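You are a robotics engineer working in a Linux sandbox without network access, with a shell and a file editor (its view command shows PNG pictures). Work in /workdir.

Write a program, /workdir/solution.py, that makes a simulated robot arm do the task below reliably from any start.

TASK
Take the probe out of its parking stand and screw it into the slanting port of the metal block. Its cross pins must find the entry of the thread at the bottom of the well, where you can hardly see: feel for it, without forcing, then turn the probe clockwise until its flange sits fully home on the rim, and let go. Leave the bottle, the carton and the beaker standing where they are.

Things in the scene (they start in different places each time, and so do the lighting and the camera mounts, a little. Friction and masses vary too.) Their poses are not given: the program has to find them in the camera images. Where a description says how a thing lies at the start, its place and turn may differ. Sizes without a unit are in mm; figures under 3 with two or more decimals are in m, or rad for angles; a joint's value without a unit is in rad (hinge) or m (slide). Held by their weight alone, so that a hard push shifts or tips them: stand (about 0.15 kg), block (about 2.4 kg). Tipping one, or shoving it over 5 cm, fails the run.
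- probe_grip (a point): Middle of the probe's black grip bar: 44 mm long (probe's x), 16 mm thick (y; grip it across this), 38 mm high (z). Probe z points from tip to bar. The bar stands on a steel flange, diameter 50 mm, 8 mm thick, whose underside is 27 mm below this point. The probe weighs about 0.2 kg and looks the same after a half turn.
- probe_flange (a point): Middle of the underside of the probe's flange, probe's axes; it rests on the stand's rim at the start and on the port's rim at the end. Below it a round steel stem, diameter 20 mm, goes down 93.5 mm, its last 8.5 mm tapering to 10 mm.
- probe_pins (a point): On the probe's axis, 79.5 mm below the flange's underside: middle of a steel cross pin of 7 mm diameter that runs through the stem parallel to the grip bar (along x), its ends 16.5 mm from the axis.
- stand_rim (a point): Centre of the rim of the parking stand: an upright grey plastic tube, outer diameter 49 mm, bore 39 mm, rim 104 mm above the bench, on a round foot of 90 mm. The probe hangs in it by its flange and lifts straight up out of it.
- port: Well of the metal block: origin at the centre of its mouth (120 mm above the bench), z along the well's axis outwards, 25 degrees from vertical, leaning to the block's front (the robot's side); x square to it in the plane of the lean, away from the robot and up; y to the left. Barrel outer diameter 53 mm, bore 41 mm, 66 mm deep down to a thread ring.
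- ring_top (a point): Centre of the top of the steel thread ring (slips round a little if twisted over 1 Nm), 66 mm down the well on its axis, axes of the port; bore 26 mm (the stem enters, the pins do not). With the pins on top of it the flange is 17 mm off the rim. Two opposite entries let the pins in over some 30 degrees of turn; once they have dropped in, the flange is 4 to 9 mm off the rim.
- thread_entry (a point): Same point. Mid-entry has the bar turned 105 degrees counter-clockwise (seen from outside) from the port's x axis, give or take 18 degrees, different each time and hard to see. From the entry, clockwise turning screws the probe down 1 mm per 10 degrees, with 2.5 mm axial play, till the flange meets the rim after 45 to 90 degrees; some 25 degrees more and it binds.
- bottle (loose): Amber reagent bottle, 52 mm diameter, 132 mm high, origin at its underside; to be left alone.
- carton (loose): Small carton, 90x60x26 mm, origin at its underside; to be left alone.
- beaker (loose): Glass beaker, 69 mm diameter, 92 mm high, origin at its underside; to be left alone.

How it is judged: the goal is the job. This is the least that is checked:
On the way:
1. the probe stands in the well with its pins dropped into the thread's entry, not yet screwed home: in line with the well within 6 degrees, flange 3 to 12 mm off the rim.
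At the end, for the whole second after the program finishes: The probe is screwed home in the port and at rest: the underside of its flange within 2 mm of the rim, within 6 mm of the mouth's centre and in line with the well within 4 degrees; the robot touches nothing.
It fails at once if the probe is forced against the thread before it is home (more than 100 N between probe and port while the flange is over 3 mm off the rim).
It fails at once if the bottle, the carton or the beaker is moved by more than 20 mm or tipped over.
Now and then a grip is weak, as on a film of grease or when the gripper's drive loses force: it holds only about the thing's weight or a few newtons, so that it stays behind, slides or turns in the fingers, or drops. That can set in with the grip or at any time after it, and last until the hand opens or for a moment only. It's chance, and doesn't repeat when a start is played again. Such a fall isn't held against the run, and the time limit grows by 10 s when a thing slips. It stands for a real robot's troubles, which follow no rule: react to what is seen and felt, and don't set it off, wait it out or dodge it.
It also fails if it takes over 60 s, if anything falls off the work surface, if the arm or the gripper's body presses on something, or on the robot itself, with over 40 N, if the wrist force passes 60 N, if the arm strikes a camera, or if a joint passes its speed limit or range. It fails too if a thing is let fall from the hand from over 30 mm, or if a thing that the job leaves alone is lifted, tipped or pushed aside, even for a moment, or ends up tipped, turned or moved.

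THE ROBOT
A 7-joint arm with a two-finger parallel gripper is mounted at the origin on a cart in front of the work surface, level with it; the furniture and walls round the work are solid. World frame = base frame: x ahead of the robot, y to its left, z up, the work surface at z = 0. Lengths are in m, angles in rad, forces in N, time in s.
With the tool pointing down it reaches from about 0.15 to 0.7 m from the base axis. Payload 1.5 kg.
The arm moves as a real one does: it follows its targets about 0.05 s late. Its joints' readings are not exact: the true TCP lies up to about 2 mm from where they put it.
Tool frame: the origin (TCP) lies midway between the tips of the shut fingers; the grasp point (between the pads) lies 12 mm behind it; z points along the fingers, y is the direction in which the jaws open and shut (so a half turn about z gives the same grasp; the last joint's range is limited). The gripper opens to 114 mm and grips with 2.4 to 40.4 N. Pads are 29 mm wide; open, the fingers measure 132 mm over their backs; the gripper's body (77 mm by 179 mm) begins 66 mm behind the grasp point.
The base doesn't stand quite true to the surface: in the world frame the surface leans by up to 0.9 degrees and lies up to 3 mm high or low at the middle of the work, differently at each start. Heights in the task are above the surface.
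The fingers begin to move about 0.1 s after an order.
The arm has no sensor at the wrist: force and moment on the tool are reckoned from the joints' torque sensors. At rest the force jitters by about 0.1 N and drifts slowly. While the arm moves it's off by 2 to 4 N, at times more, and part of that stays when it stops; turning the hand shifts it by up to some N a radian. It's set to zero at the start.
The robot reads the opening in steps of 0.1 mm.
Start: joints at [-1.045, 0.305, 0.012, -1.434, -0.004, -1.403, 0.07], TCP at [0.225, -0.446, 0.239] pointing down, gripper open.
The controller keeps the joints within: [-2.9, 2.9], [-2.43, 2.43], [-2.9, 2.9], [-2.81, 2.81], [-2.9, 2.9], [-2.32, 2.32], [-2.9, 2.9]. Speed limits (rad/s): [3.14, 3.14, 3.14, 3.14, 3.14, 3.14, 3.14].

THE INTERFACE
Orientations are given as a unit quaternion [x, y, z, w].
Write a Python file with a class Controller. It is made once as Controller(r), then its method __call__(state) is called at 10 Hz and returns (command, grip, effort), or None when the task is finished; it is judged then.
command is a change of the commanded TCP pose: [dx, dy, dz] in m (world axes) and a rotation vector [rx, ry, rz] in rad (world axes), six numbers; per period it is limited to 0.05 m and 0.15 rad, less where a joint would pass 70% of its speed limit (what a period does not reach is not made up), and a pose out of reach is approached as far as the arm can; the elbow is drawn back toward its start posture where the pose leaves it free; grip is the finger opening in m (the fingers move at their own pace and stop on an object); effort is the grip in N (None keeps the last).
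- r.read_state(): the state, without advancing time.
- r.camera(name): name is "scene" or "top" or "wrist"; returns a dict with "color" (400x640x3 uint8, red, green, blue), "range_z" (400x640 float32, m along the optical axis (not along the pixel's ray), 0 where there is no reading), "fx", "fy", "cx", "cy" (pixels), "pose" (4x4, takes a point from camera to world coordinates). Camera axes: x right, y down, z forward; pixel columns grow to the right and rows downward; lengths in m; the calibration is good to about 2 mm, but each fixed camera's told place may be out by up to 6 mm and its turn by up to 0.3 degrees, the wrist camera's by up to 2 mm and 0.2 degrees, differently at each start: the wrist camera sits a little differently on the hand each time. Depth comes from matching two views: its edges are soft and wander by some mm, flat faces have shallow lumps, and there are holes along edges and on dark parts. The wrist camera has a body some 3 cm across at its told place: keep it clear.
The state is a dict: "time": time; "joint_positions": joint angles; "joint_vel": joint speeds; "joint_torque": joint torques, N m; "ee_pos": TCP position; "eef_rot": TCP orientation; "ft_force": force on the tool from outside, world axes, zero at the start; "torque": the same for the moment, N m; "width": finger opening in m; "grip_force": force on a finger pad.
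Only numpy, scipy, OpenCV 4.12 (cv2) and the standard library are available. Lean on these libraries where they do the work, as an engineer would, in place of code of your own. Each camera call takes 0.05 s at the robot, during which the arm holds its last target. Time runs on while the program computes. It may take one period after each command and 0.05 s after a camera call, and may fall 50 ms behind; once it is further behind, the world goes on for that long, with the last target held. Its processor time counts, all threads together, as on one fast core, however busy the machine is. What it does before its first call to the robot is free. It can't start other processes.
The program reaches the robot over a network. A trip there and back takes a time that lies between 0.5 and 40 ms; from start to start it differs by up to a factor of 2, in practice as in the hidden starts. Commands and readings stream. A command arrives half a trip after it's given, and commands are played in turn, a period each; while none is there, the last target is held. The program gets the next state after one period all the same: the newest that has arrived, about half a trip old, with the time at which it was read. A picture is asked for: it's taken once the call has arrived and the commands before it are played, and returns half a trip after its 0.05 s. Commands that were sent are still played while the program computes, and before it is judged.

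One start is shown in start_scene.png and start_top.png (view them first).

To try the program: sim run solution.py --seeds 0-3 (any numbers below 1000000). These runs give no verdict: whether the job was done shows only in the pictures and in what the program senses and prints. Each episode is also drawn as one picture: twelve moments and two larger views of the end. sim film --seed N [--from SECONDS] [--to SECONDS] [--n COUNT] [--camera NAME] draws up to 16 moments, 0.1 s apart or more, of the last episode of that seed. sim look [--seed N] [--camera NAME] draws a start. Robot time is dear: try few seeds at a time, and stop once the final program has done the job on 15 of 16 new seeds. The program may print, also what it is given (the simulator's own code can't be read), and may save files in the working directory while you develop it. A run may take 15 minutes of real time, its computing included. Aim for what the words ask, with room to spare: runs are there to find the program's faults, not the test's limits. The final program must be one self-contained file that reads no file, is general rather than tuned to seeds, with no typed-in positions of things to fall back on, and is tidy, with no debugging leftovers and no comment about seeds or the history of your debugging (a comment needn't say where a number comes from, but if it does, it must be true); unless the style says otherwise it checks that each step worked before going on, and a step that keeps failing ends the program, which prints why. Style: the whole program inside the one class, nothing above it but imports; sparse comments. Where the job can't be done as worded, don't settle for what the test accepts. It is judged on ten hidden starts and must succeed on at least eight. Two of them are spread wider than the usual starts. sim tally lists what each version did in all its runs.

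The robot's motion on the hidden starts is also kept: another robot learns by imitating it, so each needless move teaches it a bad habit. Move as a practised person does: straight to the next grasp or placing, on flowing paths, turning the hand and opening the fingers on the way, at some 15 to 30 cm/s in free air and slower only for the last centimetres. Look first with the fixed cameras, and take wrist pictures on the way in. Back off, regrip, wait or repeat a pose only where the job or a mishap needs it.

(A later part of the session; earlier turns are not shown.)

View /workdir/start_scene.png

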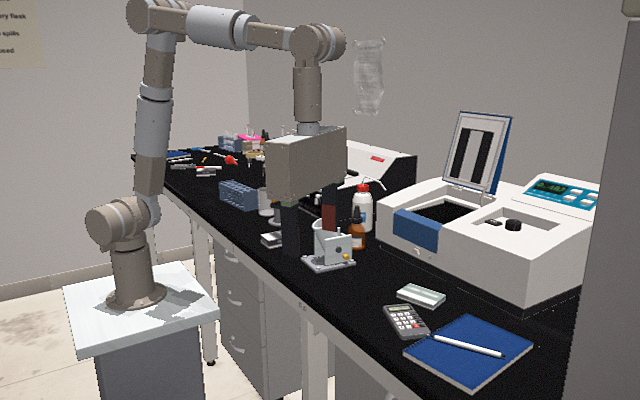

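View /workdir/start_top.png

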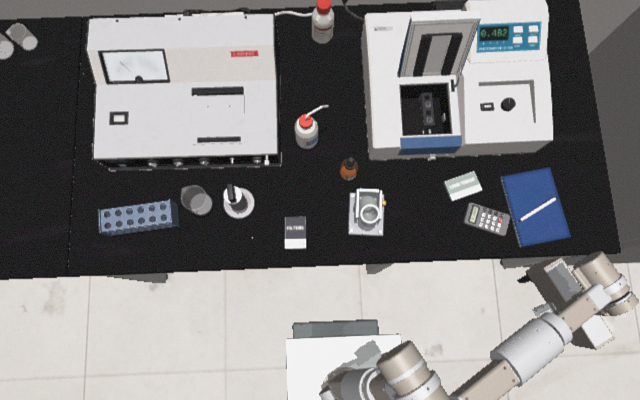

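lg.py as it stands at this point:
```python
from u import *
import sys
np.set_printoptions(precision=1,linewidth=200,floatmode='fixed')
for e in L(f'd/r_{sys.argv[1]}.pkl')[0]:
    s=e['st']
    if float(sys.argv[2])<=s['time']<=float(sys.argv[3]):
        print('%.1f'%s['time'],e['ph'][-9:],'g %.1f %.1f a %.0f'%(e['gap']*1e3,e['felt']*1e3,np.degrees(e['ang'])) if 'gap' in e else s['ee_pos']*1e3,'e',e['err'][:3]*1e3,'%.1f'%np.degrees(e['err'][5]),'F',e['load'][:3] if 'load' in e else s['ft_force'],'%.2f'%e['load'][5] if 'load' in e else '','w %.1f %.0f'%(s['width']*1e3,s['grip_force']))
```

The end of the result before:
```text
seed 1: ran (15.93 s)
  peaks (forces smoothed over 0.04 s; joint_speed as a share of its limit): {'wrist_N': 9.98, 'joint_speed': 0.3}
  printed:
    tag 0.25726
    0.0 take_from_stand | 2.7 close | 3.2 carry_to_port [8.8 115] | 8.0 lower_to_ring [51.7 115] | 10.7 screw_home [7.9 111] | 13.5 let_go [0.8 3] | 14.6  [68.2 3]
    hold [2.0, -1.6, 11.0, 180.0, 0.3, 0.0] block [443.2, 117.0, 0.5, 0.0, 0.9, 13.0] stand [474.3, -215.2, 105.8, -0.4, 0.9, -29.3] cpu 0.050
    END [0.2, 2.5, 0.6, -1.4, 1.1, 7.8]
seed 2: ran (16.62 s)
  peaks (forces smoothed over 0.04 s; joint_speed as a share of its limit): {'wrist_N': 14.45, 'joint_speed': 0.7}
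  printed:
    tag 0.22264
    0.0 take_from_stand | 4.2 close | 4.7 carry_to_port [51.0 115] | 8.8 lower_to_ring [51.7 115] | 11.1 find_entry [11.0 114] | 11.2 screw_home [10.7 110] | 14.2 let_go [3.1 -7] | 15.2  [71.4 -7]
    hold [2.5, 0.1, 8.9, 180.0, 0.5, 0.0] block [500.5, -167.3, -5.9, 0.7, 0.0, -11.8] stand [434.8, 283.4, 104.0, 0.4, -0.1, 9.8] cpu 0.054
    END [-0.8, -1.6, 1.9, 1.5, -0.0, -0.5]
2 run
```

```bash
cd /workdir; python3 lg.py 0.25726 2.2 3.6;python3 lg.py 0.25726 6.5 14; python3 lg.py 0.22264 0 15
```

View /workdir/pics/film_12_2.png

```text
2.3 rom_stand [ 474.2 -215.9  143.2] e [ 0.4  0.8 -7.8] 0.1 F [ 0.9  3.3 -0.2]  w 50.0 0
2.4 rom_stand [ 474.6 -214.6  133.6] e [ 0.0 -0.6 -6.3] -0.2 F [2.4 3.0 0.3]  w 50.0 0
2.5 rom_stand [ 474.2 -214.4  126.2] e [ 0.4 -0.9 -4.0] -0.2 F [ 0.4  2.8 -0.3]  w 50.0 0
2.6 rom_stand [ 473.9 -215.0  121.9] e [ 0.7 -0.2 -3.0] -0.1 F [ 1.1  3.0 -0.6]  w 50.0 0
2.7 and/close [ 473.5 -215.8  119.1] e [ 1.0  0.5 -1.9] 0.0 F [1.1 2.3 0.1]  w 50.0 0
2.8 and/close [ 473.3 -216.2  118.0] e [ 1.2  1.0 -0.8] 0.1 F [ 0.5  3.2 -0.8]  w 50.0 0
2.9 and/close [ 473.1 -215.7  117.8] e [ 1.4  0.5 -0.5] 0.1 F [0.2 2.4 0.1]  w 44.7 0
3.0 and/close [ 472.7 -215.5  117.5] e [ 1.8  0.2 -0.2] 0.1 F [0.2 2.0 0.2]  w 34.1 0
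3.1 and/close [ 472.4 -215.2  117.2] e [ 2.2 -0.0  0.1] 0.0 F [0.3 2.6 0.4]  w 22.8 0
3.2 y_to_port g 50.0 8.8 a 115 e [2.5 0.0 0.2] 0.1 F [1.2 2.2 0.4]  w 15.8 40
3.3 y_to_port g 50.0 9.5 a 115 e [ 2.5 -0.5  4.4] 0.1 F [ 0.7  1.6 -2.0]  w 15.8 40
3.4 y_to_port g 50.0 13.6 a 115 e [ 2.1 -0.8  9.7] 0.0 F [ 0.8  1.5 -3.0]  w 15.8 40
3.5 y_to_port g 50.0 24.0 a 115 e [ 0.7 -0.2 12.6] -0.0 F [ 1.9  1.8 -5.5]  w 15.8 40
3.6 y_to_port g 50.0 39.9 a 115 e [ 0.9 -0.1 15.0] -0.0 F [ 1.9  2.0 -3.9]  w 15.8 40
6.6 y_to_port g 50.0 143.9 a 115 e [ 1.3  4.3 -6.6] 0.9 F [-3.7  3.5 -1.8]  w 15.8 40
6.8 y_to_port g 50.0 134.5 a 115 e [ 1.2  1.3 -6.6] -0.1 F [-3.6  2.5 -0.8]  w 15.8 40
6.9 y_to_port g 50.0 124.7 a 115 e [ 2.0  1.2 -4.3] 0.3 F [-2.8  4.3 -2.5]  w 15.8 40
7.0 y_to_port g 50.0 116.4 a 115 e [ 1.8  0.3 -3.2] 0.2 F [-2.9  4.4 -1.5]  w 15.8 40
7.1 y_to_port g 50.0 109.5 a 115 e [ 1.6  0.1 -2.9] 0.1 F [-3.6  3.0 -2.4]  w 15.8 40
7.2 y_to_port g 50.0 103.0 a 115 e [ 1.4  0.4 -3.4] 0.0 F [-4.9  4.8 -3.2]  w 15.8 40
7.3 y_to_port g 50.0 96.2 a 115 e [ 1.4  0.6 -3.9] -0.1 F [-4.1  4.2 -2.4]  w 15.8 40
7.4 y_to_port g 50.0 89.0 a 115 e [ 1.4  0.9 -4.3] -0.1 F [-4.6  3.1 -1.7]  w 15.8 40
7.5 y_to_port g 50.0 81.5 a 115 e [ 1.7  0.7 -4.4] -0.1 F [-5.0  4.4 -2.8]  w 15.8 40
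7.6 y_to_port g 50.0 74.0 a 115 e [ 1.8  0.6 -4.6] -0.1 F [-3.7  3.7 -1.8]  w 15.8 40
7.7 y_to_port g 50.0 66.5 a 115 e [ 1.8  0.6 -4.7] -0.1 F [-3.8  3.7 -3.0]  w 15.8 40
7.8 y_to_port g 50.0 59.6 a 115 e [ 1.6  0.5 -3.5] -0.0 F [-3.4  4.5 -0.7]  w 15.8 40
7.9 y_to_port g 50.0 54.7 a 115 e [ 1.1  0.4 -2.5] -0.0 F [-4.0  3.6 -2.5]  w 15.8 40
8.0 r_to_ring g 46.0 51.7 a 115 e [ 0.7  0.2 -1.6] -0.0 F [-3.0  3.0 -1.5]  w 15.8 40
8.1 r_to_ring g 42.0 49.3 a 115 e [ 0.8  0.2 -3.2] -0.0 F [-4.5  5.2 -1.7]  w 15.8 40
8.2 r_to_ring g 38.0 45.1 a 115 e [ 1.1  0.3 -2.9] -0.0 F [-3.0  5.0 -2.3]  w 15.8 40
8.3 r_to_ring g 34.0 41.0 a 115 e [ 1.2  0.3 -2.8] -0.0 F [-5.5  3.7 -2.3]  w 15.8 40
8.4 r_to_ring g 30.0 37.0 a 115 e [ 1.2  0.3 -2.7] 0.0 F [-5.1  2.9 -2.0]  w 15.8 40
8.5 r_to_ring g 28.0 33.0 a 115 e [ 1.2  0.3 -2.7] 0.0 F [-0.2  0.3  0.1] 0.03 w 15.8 40
8.6 r_to_ring g 26.0 29.6 a 115 e [ 0.9  0.2 -1.4] 0.0 F [0.0 0.2 0.2] -0.02 w 15.8 40
8.7 r_to_ring g 24.0 27.7 a 115 e [ 0.7  0.2 -1.6] 0.0 F [ 0.1  0.1 -0.3] -0.01 w 15.8 40
8.8 r_to_ring g 22.0 25.8 a 115 e [ 0.7  0.2 -1.6] 0.0 F [ 0.1  0.5 -0.8] -0.01 w 15.8 40
8.9 r_to_ring g 20.0 23.8 a 115 e [ 0.7  0.2 -1.6] 0.0 F [0.6 0.2 1.4] -0.06 w 15.8 40
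9.0 r_to_ring g 19.2 21.8 a 115 e [ 0.7  0.2 -1.6] 0.0 F [-0.9  0.7 -0.9] 0.06 w 15.8 40
9.1 r_to_ring g 18.4 20.2 a 115 e [ 0.5  0.1 -0.8] 0.0 F [ 0.9 -0.2 -0.9] -0.10 w 15.8 40
9.2 r_to_ring g 17.6 19.4 a 115 e [ 0.4  0.1 -0.9] -0.0 F [ 0.9 -1.7  0.4] -0.04 w 15.8 40
9.3 r_to_ring g 16.8 18.6 a 115 e [ 0.4  0.1 -0.9] -0.0 F [0.5 0.2 0.0] -0.05 w 15.8 40
9.4 r_to_ring g 16.0 17.8 a 115 e [ 0.4  0.0 -1.0] -0.0 F [0.3 0.3 0.3] -0.04 w 15.8 40
9.5 r_to_ring g 15.2 17.0 a 115 e [ 0.4 -0.2 -1.0] -0.0 F [ 0.5 -0.5 -0.5] -0.04 w 15.8 40
9.6 r_to_ring g 14.4 16.2 a 115 e [ 0.4 -0.6 -1.0] -0.1 F [ 0.8  0.0 -0.1] -0.07 w 15.8 40
9.7 r_to_ring g 13.6 15.4 a 115 e [ 0.6 -1.3 -0.9] -0.2 F [ 1.5 -0.5  0.3] -0.12 w 15.8 40
9.8 r_to_ring g 12.8 14.5 a 115 e [ 0.6 -1.1 -0.9] -0.2 F [0.5 0.2 0.6] -0.05 w 15.8 40
9.9 r_to_ring g 12.0 13.8 a 115 e [ 0.6 -0.6 -0.9] -0.1 F [-1.0 -0.4 -0.4] 0.09 w 15.8 40
10.0 r_to_ring g 11.2 13.0 a 115 e [ 0.5 -0.3 -0.9] -0.0 F [-1.2 -0.8 -1.0] 0.10 w 15.8 40
10.1 r_to_ring g 10.4 12.2 a 115 e [ 0.4 -0.1 -1.0] -0.0 F [ 0.3 -0.2 -0.5] -0.02 w 15.8 40
10.2 r_to_ring g 9.6 11.5 a 115 e [ 0.3 -0.0 -1.0] -0.0 F [ 0.9 -1.2  0.1] -0.06 w 15.8 40
10.3 r_to_ring g 8.8 10.6 a 115 e [ 0.4  0.1 -0.9] 0.0 F [ 0.5 -0.7 -0.7] -0.05 w 15.8 40
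10.4 r_to_ring g 8.0 9.8 a 115 e [ 0.4  0.2 -0.9] 0.0 F [ 0.8 -0.6 -0.7] -0.05 w 15.8 40
10.5 r_to_ring g 7.2 9.0 a 115 e [ 0.4  0.2 -0.9] 0.0 F [ 1.7 -0.1 -0.1] -0.14 w 15.8 40
10.6 r_to_ring g 6.4 8.4 a 115 e [ 0.7  0.5 -1.0] 0.0 F [0.2 0.5 2.6] -0.10 w 15.8 40
10.7 crew_home g 6.2 7.9 a 111 e [ 1.0  1.1 -1.1] 0.1 F [-0.6 -0.2  6.0] -0.09 w 15.8 40
10.8 crew_home g 6.0 7.5 a 107 e [ 0.8  1.9 -1.0] -2.0 F [-1.5 -0.3  7.8] -0.04 w 15.8 40
10.9 crew_home g 5.8 7.2 a 103 e [ 0.7  2.4 -0.7] -2.1 F [0.9 1.4 6.6] -0.17 w 15.8 40
11.0 crew_home g 5.6 6.8 a 99 e [ 0.7  2.6 -0.5] -2.1 F [-0.1  0.3  5.9] 0.01 w 15.8 40
11.1 crew_home g 5.3 6.4 a 95 e [ 0.9  2.7 -0.3] -2.1 F [0.9 1.1 5.7] -0.04 w 15.8 40
11.2 crew_home g 5.1 6.0 a 91 e [1.3 2.8 0.1] -2.1 F [1.5 0.1 6.3] -0.06 w 15.8 40
11.3 crew_home g 4.7 5.6 a 87 e [1.5 2.8 0.4] -2.1 F [1.3 0.2 4.1] 0.01 w 15.8 40
11.4 crew_home g 4.4 5.2 a 83 e [1.7 2.7 0.5] -2.1 F [ 2.1 -0.0  3.5] -0.01 w 15.8 40
11.5 crew_home g 4.1 4.8 a 79 e [2.0 2.7 0.7] -2.1 F [2.1 0.5 6.4] 0.00 w 15.8 40
11.6 crew_home g 3.8 4.4 a 75 e [2.0 2.6 0.9] -2.2 F [1.3 1.5 4.8] 0.14 w 15.8 40
11.7 crew_home g 3.5 4.0 a 71 e [2.2 2.4 1.0] -2.2 F [ 1.4 -0.5  4.4] 0.10 w 15.8 40
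11.8 crew_home g 3.1 3.7 a 67 e [2.2 2.1 1.0] -2.2 F [1.8 0.9 3.5] 0.15 w 15.8 40
11.9 crew_home g 2.7 3.3 a 63 e [2.4 1.8 1.0] -2.3 F [ 2.3 -0.6  4.1] 0.05 w 15.8 40
12.0 crew_home g 2.4 2.9 a 59 e [2.5 1.4 1.1] -2.3 F [3.3 0.4 5.0] 0.06 w 15.8 40
12.1 crew_home g 2.2 2.5 a 55 e [2.5 1.0 1.1] -2.4 F [ 2.8 -0.1  5.4] 0.10 w 15.8 40
12.2 crew_home g 1.7 2.2 a 51 e [2.4 0.7 1.1] -2.4 F [ 3.3 -0.4  2.5] 0.07 w 15.8 40
12.3 crew_home g 1.4 1.7 a 47 e [2.6 0.6 1.2] -2.4 F [ 2.5 -0.7  4.0] 0.08 w 15.8 40
12.4 crew_home g 1.1 1.4 a 43 e [2.6 0.4 1.1] -2.5 F [ 2.2 -0.1  5.4] 0.17 w 15.8 40
12.5 crew_home g 0.9 1.3 a 39 e [2.3 0.1 0.7] -3.0 F [3.6 1.0 7.5] 0.20 w 15.8 40
12.6 crew_home g 0.8 1.3 a 35 e [ 1.8 -0.0  0.3] -3.0 F [ 3.4 -0.1  7.3] 0.17 w 15.8 40
12.7 crew_home g 0.7 1.3 a 31 e [1.4 0.0 0.0] -3.0 F [3.2 0.7 8.1] 0.27 w 15.8 40
12.8 crew_home g 0.6 1.3 a 27 e [ 1.2  0.0 -0.2] -3.0 F [2.1 0.3 9.1] 0.27 w 15.8 40
12.9 crew_home g 0.5 1.3 a 23 e [ 1.1 -0.0 -0.3] -3.0 F [3.8 0.7 7.9] 0.28 w 15.8 40
13.0 crew_home g 0.4 1.3 a 19 e [ 1.2 -0.3 -0.4] -3.1 F [4.7 0.2 8.9] 0.22 w 15.8 40
13.1 crew_home g 0.4 1.3 a 15 e [ 1.4 -0.9 -0.4] -3.2 F [3.7 1.5 9.2] 0.33 w 15.8 40
13.2 crew_home g 0.4 1.3 a 11 e [ 1.6 -1.5 -0.5] -3.3 F [ 2.0  0.8 10.9] 0.25 w 15.8 40
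13.3 crew_home g 0.4 1.3 a 7 e [ 1.6 -1.9 -0.4] -3.6 F [4.2 1.7 9.5] 0.48 w 15.8 40
13.4 crew_home g 0.2 1.1 a 3 e [ 1.1 -2.2 -0.5] -4.0 F [5.4 0.2 6.1] 0.47 w 15.8 40
13.5 let_go g 0.2 0.8 a 3 e [ 0.6 -2.3 -0.7] -4.3 F [6.5 2.2 5.5] 0.78 w 15.8 40
13.6 let_go g 0.2 0.6 a 3 e [ 0.1 -2.4 -0.7] -2.1 F [6.4 1.1 3.2] 0.67 w 15.8 40
13.7 let_go g 0.2 0.3 a 3 e [ 1.2 -1.7  0.2] -0.3 F [ 6.2 -1.1  1.0] 0.16 w 21.2 0
13.8 let_go g 0.2 0.2 a 3 e [0.7 0.7 0.3] 0.2 F [ 5.6 -0.5 -0.5] 0.25 w 31.7 0
13.9 let_go g 0.2 0.5 a 3 e [-0.1  1.9  3.6] 0.3 F [ 4.7 -0.2 -0.3] 0.26 w 42.9 0
14.0 let_go g 0.2 4.7 a 3 e [-1.1  2.3  6.3] 0.3 F [ 5.2 -1.0  1.3] 0.22 w 49.1 0
0.0 rom_stand [ 229.1 -444.8  238.2] e [0.0 0.0 0.0] 0.0 F [0.0 0.0 0.0]  w 114.2 0
0.2 rom_stand [ 229.3 -445.0  239.3] e [ 1.7  7.0 -0.9] 0.6 F [ 1.6 -2.9 -0.5]  w 114.2 0
0.3 rom_stand [ 226.8 -437.9  240.3] e [ 8.3 13.4 -1.7] 1.7 F [ 0.5 -1.5 -0.3]  w 108.9 0
0.4 rom_stand [ 231.1 -420.2  240.1] e [ 9.9 15.9 -1.1] 2.3 F [ 0.2 -1.2 -0.4]  w 98.3 0
0.5 rom_stand [ 242.1 -396.8  240.4] e [ 6.9 19.5 -0.9] 2.2 F [ 0.3 -2.3 -0.6]  w 87.1 0
0.6 rom_stand [ 251.0 -367.0  241.3] e [ 6.0 16.8 -1.3] 1.8 F [ 1.4  0.4 -0.1]  w 75.8 0
0.7 rom_stand [ 258.7 -339.6  242.0] e [ 6.4 16.4 -1.5] 1.8 F [ 0.3 -2.1  0.6]  w 64.6 0
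0.8 rom_stand [ 266.5 -312.7  242.6] e [ 6.5 16.4 -1.6] 1.7 F [ 1.1 -1.2 -0.9]  w 53.7 0
0.9 rom_stand [ 274.3 -285.9  243.1] e [ 6.7 16.7 -1.6] 1.7 F [-0.5 -0.9  0.2]  w 50.5 0
1.0 rom_stand [ 282.2 -258.9  243.6] e [ 6.8 16.7 -1.6] 1.7 F [ 0.3 -1.4  0.9]  w 50.1 0
1.1 rom_stand [ 290.0 -232.0  244.1] e [ 7.0 16.7 -1.6] 1.8 F [ 0.1 -1.7  0.3]  w 50.0 0
1.2 rom_stand [ 298.2 -205.2  244.6] e [ 6.8 17.0 -1.6] 1.8 F [ 0.2 -0.5  0.2]  w 50.0 0
1.3 rom_stand [ 306.2 -178.3  245.0] e [ 6.8 17.1 -1.6] 1.8 F [ 0.2 -1.7 -0.3]  w 50.0 0
1.4 rom_stand [ 314.0 -151.3  245.5] e [ 7.0 17.1 -1.6] 1.8 F [ 0.5 -1.5 -2.1]  w 50.0 0
1.5 rom_stand [ 322.0 -124.3  246.0] e [ 7.0 17.1 -1.5] 1.8 F [ 1.0 -0.1  1.4]  w 50.0 0
1.6 rom_stand [329.8 -97.3 246.4] e [ 7.2 17.1 -1.5] 1.8 F [-0.9  0.6 -1.2]  w 50.0 0
1.7 rom_stand [337.8 -70.4 246.7] e [ 7.1 17.2 -1.3] 1.8 F [ 0.4 -0.3 -0.8]  w 50.0 0
1.8 rom_stand [345.6 -43.5 246.6] e [ 7.4 17.3 -0.6] 1.8 F [ 0.3 -0.0 -2.5]  w 50.0 0
1.9 rom_stand [351.6 -16.3 247.0] e [ 9.3 17.1 -0.5] 1.9 F [0.4 0.8 0.3]  w 50.0 0
2.0 rom_stand [358.3  10.7 247.5] e [10.6 17.1 -0.6] 1.9 F [ 0.2 -0.5 -0.2]  w 50.0 0
2.1 rom_stand [366.7  37.5 248.1] e [10.2 17.3 -0.7] 1.9 F [-0.2 -0.3  0.1]  w 50.0 0
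2.2 rom_stand [374.8  64.3 248.7] e [10.1 17.5 -0.7] 1.9 F [-0.4  0.0  0.4]  w 50.0 0
2.3 rom_stand [382.9  91.1 249.2] e [10.0 17.7 -0.8] 1.9 F [ 0.2 -0.4  0.5]  w 50.0 0
2.4 rom_stand [390.9 117.9 249.8] e [10.0 17.9 -0.9] 1.9 F [-0.4 -0.4  0.3]  w 50.0 0
2.5 rom_stand [399.0 144.6 250.4] e [ 9.9 18.2 -0.9] 1.9 F [ 0.1  1.1 -1.1]  w 50.0 0
2.6 rom_stand [407.3 170.8 250.9] e [ 9.6 19.0 -1.0] 2.0 F [ 0.2 -0.6  0.4]  w 50.0 0
2.7 rom_stand [416.0 195.9 251.5] e [ 8.9 21.0 -1.1] 2.3 F [ 0.9 -0.5  1.3]  w 50.0 0
2.8 rom_stand [424.4 222.0 252.1] e [ 8.4 21.9 -1.1] 2.3 F [-1.7 -0.9 -0.4]  w 50.0 0
2.9 rom_stand [432.8 249.0 250.9] e [ 6.0 15.1 -4.6] 1.8 F [2.9 1.2 0.0]  w 50.0 0
3.0 rom_stand [436.1 269.5 244.6] e [ 6.8  8.4 -8.1] 1.0 F [0.6 0.6 1.7]  w 50.0 0
3.1 rom_stand [439.7 281.2 233.5] e [  5.3   3.6 -11.8] 0.5 F [-0.5  1.4  0.4]  w 50.0 0
3.3 rom_stand [443.3 282.2 218.0] e [  1.0   2.6 -14.8] 0.4 F [0.8 0.1 1.6]  w 50.0 0
3.4 rom_stand [443.8 282.8 199.0] e [ -0.7   1.8 -12.9] 0.5 F [ 1.1  0.1 -0.5]  w 50.0 0
3.5 rom_stand [441.8 281.7 182.2] e [ -0.6   2.7 -11.6] 0.5 F [-0.4 -1.1  0.3]  w 50.0 0
3.6 rom_stand [440.1 281.9 167.1] e [ -1.4   2.0 -10.5] 0.5 F [ 1.1 -0.6  2.7]  w 50.0 0
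3.7 rom_stand [438.0 282.0 153.7] e [-1.3  1.5 -9.4] 0.3 F [ 0.1 -0.3  0.3]  w 50.0 0
3.8 rom_stand [436.4 281.9 142.0] e [-0.9  1.4 -8.0] 0.2 F [0.2 1.3 0.6]  w 50.0 0
3.9 rom_stand [434.9 281.8 131.5] e [-0.1  1.4 -6.0] 0.1 F [ 0.4  0.4 -0.0]  w 50.0 0
4.0 rom_stand [434.0 281.7 123.3] e [ 0.9  1.5 -2.8] -0.0 F [ 0.4  0.3 -0.8]  w 50.0 0
4.1 rom_stand [434.2 282.1 118.7] e [ 0.7  1.2 -1.5] -0.1 F [0.6 0.3 1.0]  w 50.0 0
4.2 and/close [434.1 282.4 115.9] e [ 0.7  0.9 -0.5] -0.1 F [-1.5 -0.4  1.4]  w 50.0 0
4.3 and/close [433.8 282.4 114.7] e [1.0 0.9 0.8] -0.1 F [1.1 0.7 1.0]  w 50.0 0
4.4 and/close [433.0 281.8 114.0] e [1.8 1.5 1.5] -0.1 F [2.5 0.4 1.3]  w 44.7 0
4.5 and/close [432.3 282.8 113.8] e [2.6 0.5 1.6] -0.3 F [0.8 1.6 0.5]  w 34.1 0
4.6 and/close [431.9 283.5 113.9] e [ 2.9 -0.2  1.5] -0.5 F [0.4 1.3 1.8]  w 22.8 0
4.7 y_to_port g 50.0 51.0 a 115 e [2.3 1.0 1.4] -0.3 F [-0.3 -0.6  0.4]  w 15.8 40
4.8 y_to_port g 50.0 51.5 a 115 e [1.4 1.7 5.4] -0.1 F [ 0.8  0.4 -3.1]  w 15.8 40
4.9 y_to_port g 50.0 55.5 a 115 e [ 0.5  2.4 10.5] 0.1 F [ 1.8 -0.0 -2.6]  w 15.8 40
5.0 y_to_port g 50.0 66.6 a 115 e [ 0.2  2.3 13.1] 0.2 F [ 0.8  0.9 -3.2]  w 15.8 40
5.1 y_to_port g 50.0 82.7 a 115 e [ 0.4  1.3 15.5] 0.0 F [ 0.8  0.6 -4.1]  w 15.8 40
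5.2 y_to_port g 50.0 102.0 a 115 e [ 1.2 -0.1 14.7] -0.2 F [-0.6  0.7 -3.0]  w 15.8 40
5.3 y_to_port g 50.0 120.6 a 115 e [ 1.8 -2.0 14.5] -0.3 F [-0.8  1.4 -2.8]  w 15.8 40
5.4 y_to_port g 50.0 138.5 a 115 e [ 1.4 -1.5 14.5] -0.3 F [-0.2 -0.2 -4.1]  w 15.8 40
5.5 y_to_port g 50.0 156.5 a 115 e [ 1.2 -1.6 14.5] -0.2 F [-0.7  0.7 -2.0]  w 15.8 40
5.6 y_to_port g 50.0 172.6 a 115 e [ 0.1 -7.9 11.0] 1.0 F [-0.4  2.1 -3.0]  w 15.8 40
5.7 y_to_port g 50.0 184.1 a 115 e [  1.2 -13.5   7.7] 1.9 F [-0.7  1.3 -2.2]  w 15.8 40
5.8 y_to_port g 50.0 190.9 a 115 e [  0.3 -18.6   3.0] 2.8 F [-0.6  2.9 -0.4]  w 15.8 40
5.9 y_to_port g 50.0 192.2 a 115 e [ -0.6 -23.4  -1.4] 3.7 F [-0.4  2.1 -2.1]  w 15.8 40
6.0 y_to_port g 50.0 189.3 a 115 e [ -0.6 -22.1  -1.4] 3.8 F [ 0.4 -0.1 -3.0]  w 15.8 40
6.1 y_to_port g 50.0 187.1 a 115 e [  0.6 -21.0  -1.3] 3.8 F [ 0.2  2.4 -2.3]  w 15.8 40
6.2 y_to_port g 50.0 184.3 a 115 e [  0.3 -21.2  -1.4] 3.8 F [-0.9  1.9 -2.8]  w 15.8 40
6.3 y_to_port g 50.0 181.7 a 115 e [  0.3 -21.2  -1.4] 3.8 F [-1.0  1.0 -2.3]  w 15.8 40
6.4 y_to_port g 50.0 179.0 a 115 e [  0.2 -21.2  -1.5] 3.9 F [-0.6  1.0 -2.3]  w 15.8 40
6.5 y_to_port g 50.0 176.3 a 115 e [  0.1 -21.2  -1.5] 3.9 F [-1.2  1.4 -1.9]  w 15.8 40
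6.6 y_to_port g 50.0 173.6 a 115 e [ -0.0 -21.1  -1.6] 3.9 F [-1.1  1.4 -2.0]  w 15.8 40
6.7 y_to_port g 50.0 170.9 a 115 e [ -0.2 -20.8  -1.7] 3.9 F [-0.9  0.7 -3.2]  w 15.8 40
6.8 y_to_port g 50.0 168.2 a 115 e [ -0.3 -20.4  -1.7] 3.9 F [-0.9  0.8 -2.7]  w 15.8 40
6.9 y_to_port g 50.0 165.5 a 115 e [ -0.4 -20.5  -1.6] 3.9 F [-0.1  1.5 -2.6]  w 15.8 40
7.0 y_to_port g 50.0 162.8 a 115 e [ -0.3 -20.2  -1.5] 3.9 F [-1.1  0.7 -1.6]  w 15.8 40
7.1 y_to_port g 50.0 160.4 a 115 e [  0.0 -19.5  -1.7] 3.9 F [-1.4  0.6 -2.8]  w 15.8 40
7.2 y_to_port g 50.0 157.9 a 115 e [  3.2 -11.2  -3.1] 3.1 F [-2.5 -1.0 -1.1]  w 15.8 40
7.3 y_to_port g 50.0 152.1 a 115 e [ 5.6 -7.5 -2.8] 2.5 F [-2.0  0.0 -1.5]  w 15.8 40
7.4 y_to_port g 50.0 147.2 a 115 e [ 6.0 -3.2 -4.4] 1.3 F [-1.6 -0.8 -2.7]  w 15.8 40
7.5 y_to_port g 50.0 139.6 a 115 e [ 2.4  1.0 -8.4] 0.3 F [-3.5 -0.4 -0.4]  w 15.8 40
7.7 y_to_port g 50.0 129.8 a 115 e [ 0.8 -0.7 -7.7] 0.1 F [-2.1 -0.1 -3.5]  w 15.8 40
7.8 y_to_port g 50.0 119.8 a 115 e [-0.9 -3.9 -5.9] -0.4 F [-0.9  0.0 -2.3]  w 15.8 40
7.8 y_to_port g 50.0 111.4 a 115 e [-0.5 -3.7 -4.7] -0.4 F [-2.4  0.8 -2.3]  w 15.8 40
8.0 y_to_port g 50.0 104.0 a 115 e [ 0.6 -1.8 -4.4] -0.1 F [-2.6 -0.5 -1.3]  w 15.8 40
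8.1 y_to_port g 50.0 96.6 a 115 e [ 1.3 -0.8 -4.4] 0.0 F [-1.1  2.1 -1.2]  w 15.8 40
8.2 y_to_port g 50.0 89.2 a 115 e [ 1.8 -0.1 -4.4] 0.1 F [-2.0 -0.6 -2.3]  w 15.8 40
8.2 y_to_port g 50.0 81.7 a 115 e [ 1.9  0.1 -4.6] 0.1 F [-2.0  1.2 -1.5]  w 15.8 40
8.3 y_to_port g 50.0 74.1 a 115 e [ 2.0  0.2 -4.6] 0.1 F [-2.1  0.6 -1.5]  w 15.8 40
8.4 y_to_port g 50.0 66.6 a 115 e [ 2.1  0.2 -4.7] 0.1 F [-0.3  0.5 -2.2]  w 15.8 40
8.6 y_to_port g 50.0 59.7 a 115 e [ 1.8  0.1 -3.5] 0.0 F [-2.6 -0.3 -3.2]  w 15.8 40
8.7 y_to_port g 50.0 54.7 a 115 e [ 1.3  0.1 -2.5] 0.0 F [-1.1 -0.5 -1.3]  w 15.8 40
8.8 r_to_ring g 46.0 51.7 a 115 e [ 0.8  0.1 -1.6] 0.0 F [-1.0 -0.3 -3.4]  w 15.8 40
8.8 r_to_ring g 42.0 49.3 a 115 e [ 1.0  0.2 -3.2] 0.0 F [-1.5  0.8 -0.4]  w 15.8 40
8.9 r_to_ring g 38.0 45.2 a 115 e [ 1.2 -0.1 -3.0] -0.0 F [-1.7  1.3 -3.4]  w 15.8 40
9.1 r_to_ring g 34.0 41.0 a 115 e [ 1.2 -0.2 -2.8] -0.0 F [-1.8  0.5 -1.7]  w 15.8 40
9.2 r_to_ring g 30.0 37.0 a 115 e [ 1.3 -0.2 -2.7] -0.0 F [-1.6 -1.1 -2.7]  w 15.8 40
9.2 r_to_ring g 28.0 33.0 a 115 e [ 1.2 -0.2 -2.7] -0.0 F [ 0.1  0.2 -1.1] 0.00 w 15.8 40
9.3 r_to_ring g 26.0 29.6 a 115 e [ 0.9 -0.2 -1.3] -0.0 F [0.5 0.7 1.2] 0.01 w 15.8 40
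9.4 r_to_ring g 24.0 27.7 a 115 e [ 0.7 -0.1 -1.6] 0.0 F [ 0.2 -1.3  1.6] -0.10 w 15.8 40
9.6 r_to_ring g 22.0 25.8 a 115 e [ 0.7 -0.1 -1.6] 0.0 F [-0.7 -1.0  1.3] -0.04 w 15.8 40
9.7 r_to_ring g 20.0 23.8 a 115 e [ 0.7 -0.1 -1.6] 0.0 F [1.3 0.2 1.4] -0.01 w 15.8 40
9.8 r_to_ring g 19.2 21.8 a 115 e [ 0.7 -0.1 -1.6] 0.0 F [0.1 0.3 1.1] 0.02 w 15.8 40
9.8 r_to_ring g 18.4 20.1 a 115 e [ 0.5 -0.1 -0.8] -0.0 F [-0.8  0.1 -0.1] 0.02 w 15.8 40
9.9 r_to_ring g 17.6 19.4 a 115 e [ 0.4 -0.2 -0.9] -0.0 F [-0.9 -0.1 -0.7] 0.00 w 15.8 40
10.1 r_to_ring g 16.8 18.6 a 115 e [ 0.4 -0.2 -0.9] -0.0 F [-0.2 -0.0  0.0] -0.00 w 15.8 40
10.2 r_to_ring g 16.0 17.8 a 115 e [ 0.4 -0.2 -0.9] -0.0 F [-0.5 -0.8 -1.0] -0.05 w 15.8 40
10.2 r_to_ring g 15.2 17.0 a 115 e [ 0.4 -0.1 -0.9] -0.0 F [-0.4 -1.2 -0.7] -0.07 w 15.8 40
10.3 r_to_ring g 14.4 16.2 a 115 e [ 0.4 -0.1 -0.9] -0.0 F [-0.2 -0.0 -0.7] 0.00 w 15.8 40
10.4 r_to_ring g 13.6 15.4 a 115 e [ 0.4 -0.1 -0.9] -0.0 F [ 0.1 -0.4 -0.4] -0.04 w 15.8 40
10.6 r_to_ring g 12.8 14.6 a 115 e [ 0.4 -0.1 -0.9] -0.0 F [-0.4 -1.0  0.2] -0.07 w 15.8 40
10.7 r_to_ring g 12.0 13.8 a 115 e [ 0.5 -0.1 -0.9] -0.0 F [ 0.5  0.1 -0.2] -0.01 w 15.8 40
10.8 r_to_ring g 11.2 13.0 a 115 e [ 0.5 -0.1 -0.9] -0.0 F [ 0.8 -0.2 -0.5] -0.05 w 15.8 40
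10.8 r_to_ring g 10.4 12.2 a 115 e [ 0.5 -0.1 -0.9] 0.0 F [-0.1 -1.3  0.0] -0.10 w 15.8 40
10.9 r_to_ring g 9.6 11.5 a 115 e [ 0.6 -0.0 -0.9] 0.0 F [ 0.1 -1.2  0.1] -0.11 w 15.8 40
11.1 ind_entry g 9.5 11.0 a 114 e [ 1.1  0.3 -1.1] 0.3 F [-0.7 -0.6  4.0] -0.05 w 15.8 40
11.2 crew_home g 9.3 10.7 a 110 e [ 1.2  0.9 -0.8] -0.5 F [-1.6  1.5  5.5] 0.08 w 15.8 40
11.2 crew_home g 9.1 10.4 a 105 e [ 1.3  1.5 -0.7] -1.9 F [-1.7  0.3  7.3] 0.00 w 15.8 40
11.3 crew_home g 8.8 9.8 a 101 e [2.0 2.1 0.0] -1.9 F [-1.2  0.6  4.4] 0.04 w 15.8 40
11.4 crew_home g 8.5 9.3 a 97 e [2.4 2.1 0.4] -1.9 F [-0.6 -0.6  5.8] -0.06 w 15.8 40
11.6 crew_home g 8.3 9.0 a 93 e [2.5 2.0 0.5] -1.9 F [-0.6  0.0  6.2] -0.06 w 15.8 40
11.7 crew_home g 8.0 8.6 a 89 e [2.6 2.0 0.7] -1.9 F [ 0.8 -0.8  4.6] -0.11 w 15.8 40
11.8 crew_home g 7.7 8.2 a 85 e [2.7 1.9 0.8] -1.9 F [1.6 0.7 5.3] -0.01 w 15.8 40
11.8 crew_home g 7.3 7.8 a 81 e [2.7 1.9 1.0] -1.9 F [0.3 0.5 4.1] -0.03 w 15.8 40
11.9 crew_home g 7.0 7.4 a 77 e [2.8 1.8 1.0] -1.9 F [1.0 1.0 4.8] 0.02 w 15.8 40
12.1 crew_home g 6.6 7.0 a 73 e [2.9 1.7 1.2] -1.9 F [0.1 0.5 3.6] -0.05 w 15.8 40
12.2 crew_home g 6.3 6.6 a 69 e [3.0 1.6 1.3] -1.9 F [0.1 1.6 4.6] 0.04 w 15.8 40
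12.2 crew_home g 6.0 6.2 a 65 e [3.0 1.5 1.3] -1.9 F [-0.0  0.7  4.2] -0.05 w 15.8 40
12.3 crew_home g 5.6 5.9 a 61 e [3.0 1.4 1.4] -2.0 F [0.9 0.9 4.3] -0.01 w 15.8 40
12.4 crew_home g 5.3 5.4 a 57 e [3.1 1.2 1.5] -2.0 F [0.2 1.4 5.0] -0.04 w 15.8 40
12.6 crew_home g 5.0 5.1 a 53 e [3.0 1.0 1.6] -2.0 F [0.2 0.3 4.0] -0.10 w 15.8 40
12.7 crew_home g 4.6 4.7 a 49 e [2.9 0.7 1.6] -2.0 F [ 0.7 -0.1  4.3] -0.08 w 15.8 40
12.8 crew_home g 4.2 4.3 a 45 e [2.7 0.4 1.6] -2.1 F [-0.3  1.1  3.1] -0.08 w 15.8 40
12.8 crew_home g 3.9 3.8 a 41 e [ 2.6 -0.0  1.6] -2.1 F [ 1.1 -0.6  4.8] -0.09 w 15.8 40
12.9 crew_home g 3.6 3.6 a 37 e [ 2.3 -0.4  1.3] -2.6 F [1.1 1.3 4.9] 0.01 w 15.8 40
13.1 crew_home g 3.3 3.6 a 33 e [ 1.7 -0.5  0.8] -2.7 F [1.5 1.2 5.8] 0.01 w 15.8 40
13.2 crew_home g 3.2 3.6 a 29 e [ 1.5 -0.4  0.4] -2.7 F [0.5 0.3 8.0] -0.07 w 15.8 40
13.2 crew_home g 3.2 3.6 a 25 e [ 1.6 -0.3  0.4] -2.7 F [0.8 1.2 9.2] 0.01 w 15.8 40
13.3 crew_home g 3.0 3.6 a 21 e [ 1.7 -0.3  0.3] -2.7 F [0.6 0.1 7.8] -0.03 w 15.8 40
13.4 crew_home g 3.0 3.6 a 17 e [ 1.8 -0.3  0.2] -2.7 F [-0.7  0.9  9.8] -0.10 w 15.8 40
13.6 crew_home g 3.0 3.6 a 13 e [ 1.8 -0.3  0.2] -2.7 F [0.0 1.2 9.6] -0.03 w 15.8 40
13.7 crew_home g 2.9 3.6 a 9 e [ 1.8 -0.7  0.2] -2.8 F [1.2 2.6 9.0] 0.08 w 15.8 40
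13.8 crew_home g 2.9 3.6 a 5 e [ 1.8 -1.2  0.2] -2.9 F [ 0.4  2.3 10.2] 0.08 w 15.8 40
13.8 crew_home g 3.0 3.6 a 1 e [ 1.8 -1.7  0.3] -3.2 F [ 0.6  1.4 11.5] 0.20 w 15.8 40
13.9 crew_home g 3.2 3.5 a -3 e [ 1.8 -2.1  0.4] -3.4 F [-0.5  2.8 11.8] 0.24 w 15.8 40
14.1 crew_home g 3.0 3.5 a -7 e [ 1.6 -2.4  0.6] -3.5 F [0.4 3.2 8.2] 0.32 w 15.8 40
14.2 let_go g 3.0 3.1 a -7 e [ 0.9 -2.3  0.5] -3.9 F [3.0 2.8 6.5] 0.53 w 15.8 40
14.2 let_go g 3.0 2.9 a -7 e [ 0.5 -2.4  0.5] -1.6 F [2.3 3.2 5.7] 0.45 w 15.8 40
14.3 let_go g 3.0 2.7 a -7 e [-0.4 -3.5  0.4] -0.2 F [ 1.7  4.8 14.3] -0.02 w 21.2 7
14.4 let_go g 3.0 2.5 a -7 e [-2.3 -6.1  0.0] -0.5 F [ 2.4  7.2 11.0] -0.00 w 31.6 5
14.6 let_go g 3.0 2.8 a -7 e [-2.7 -2.2  3.1] -0.2 F [1.6 0.8 1.3] -0.07 w 42.9 0
14.7 let_go g 3.0 8.1 a -7 e [-0.7  5.3  5.3] 0.5 F [ 2.4 -1.6  1.2] 0.04 w 49.1 0
14.8 let_go g 3.0 16.9 a -7 e [-1.7  3.3  6.8] 0.2 F [1.6 0.4 0.2] -0.09 w 49.9 0
14.8 let_go g 3.0 29.1 a -7 e [-1.6  3.0  8.8] 0.1 F [2.6 0.9 0.8] -0.01 w 50.0 0
14.9 let_go g 3.0 43.0 a -7 e [-0.6  2.1  9.5] 0.0 F [2.4 0.2 1.1] -0.03 w 50.0 0
```

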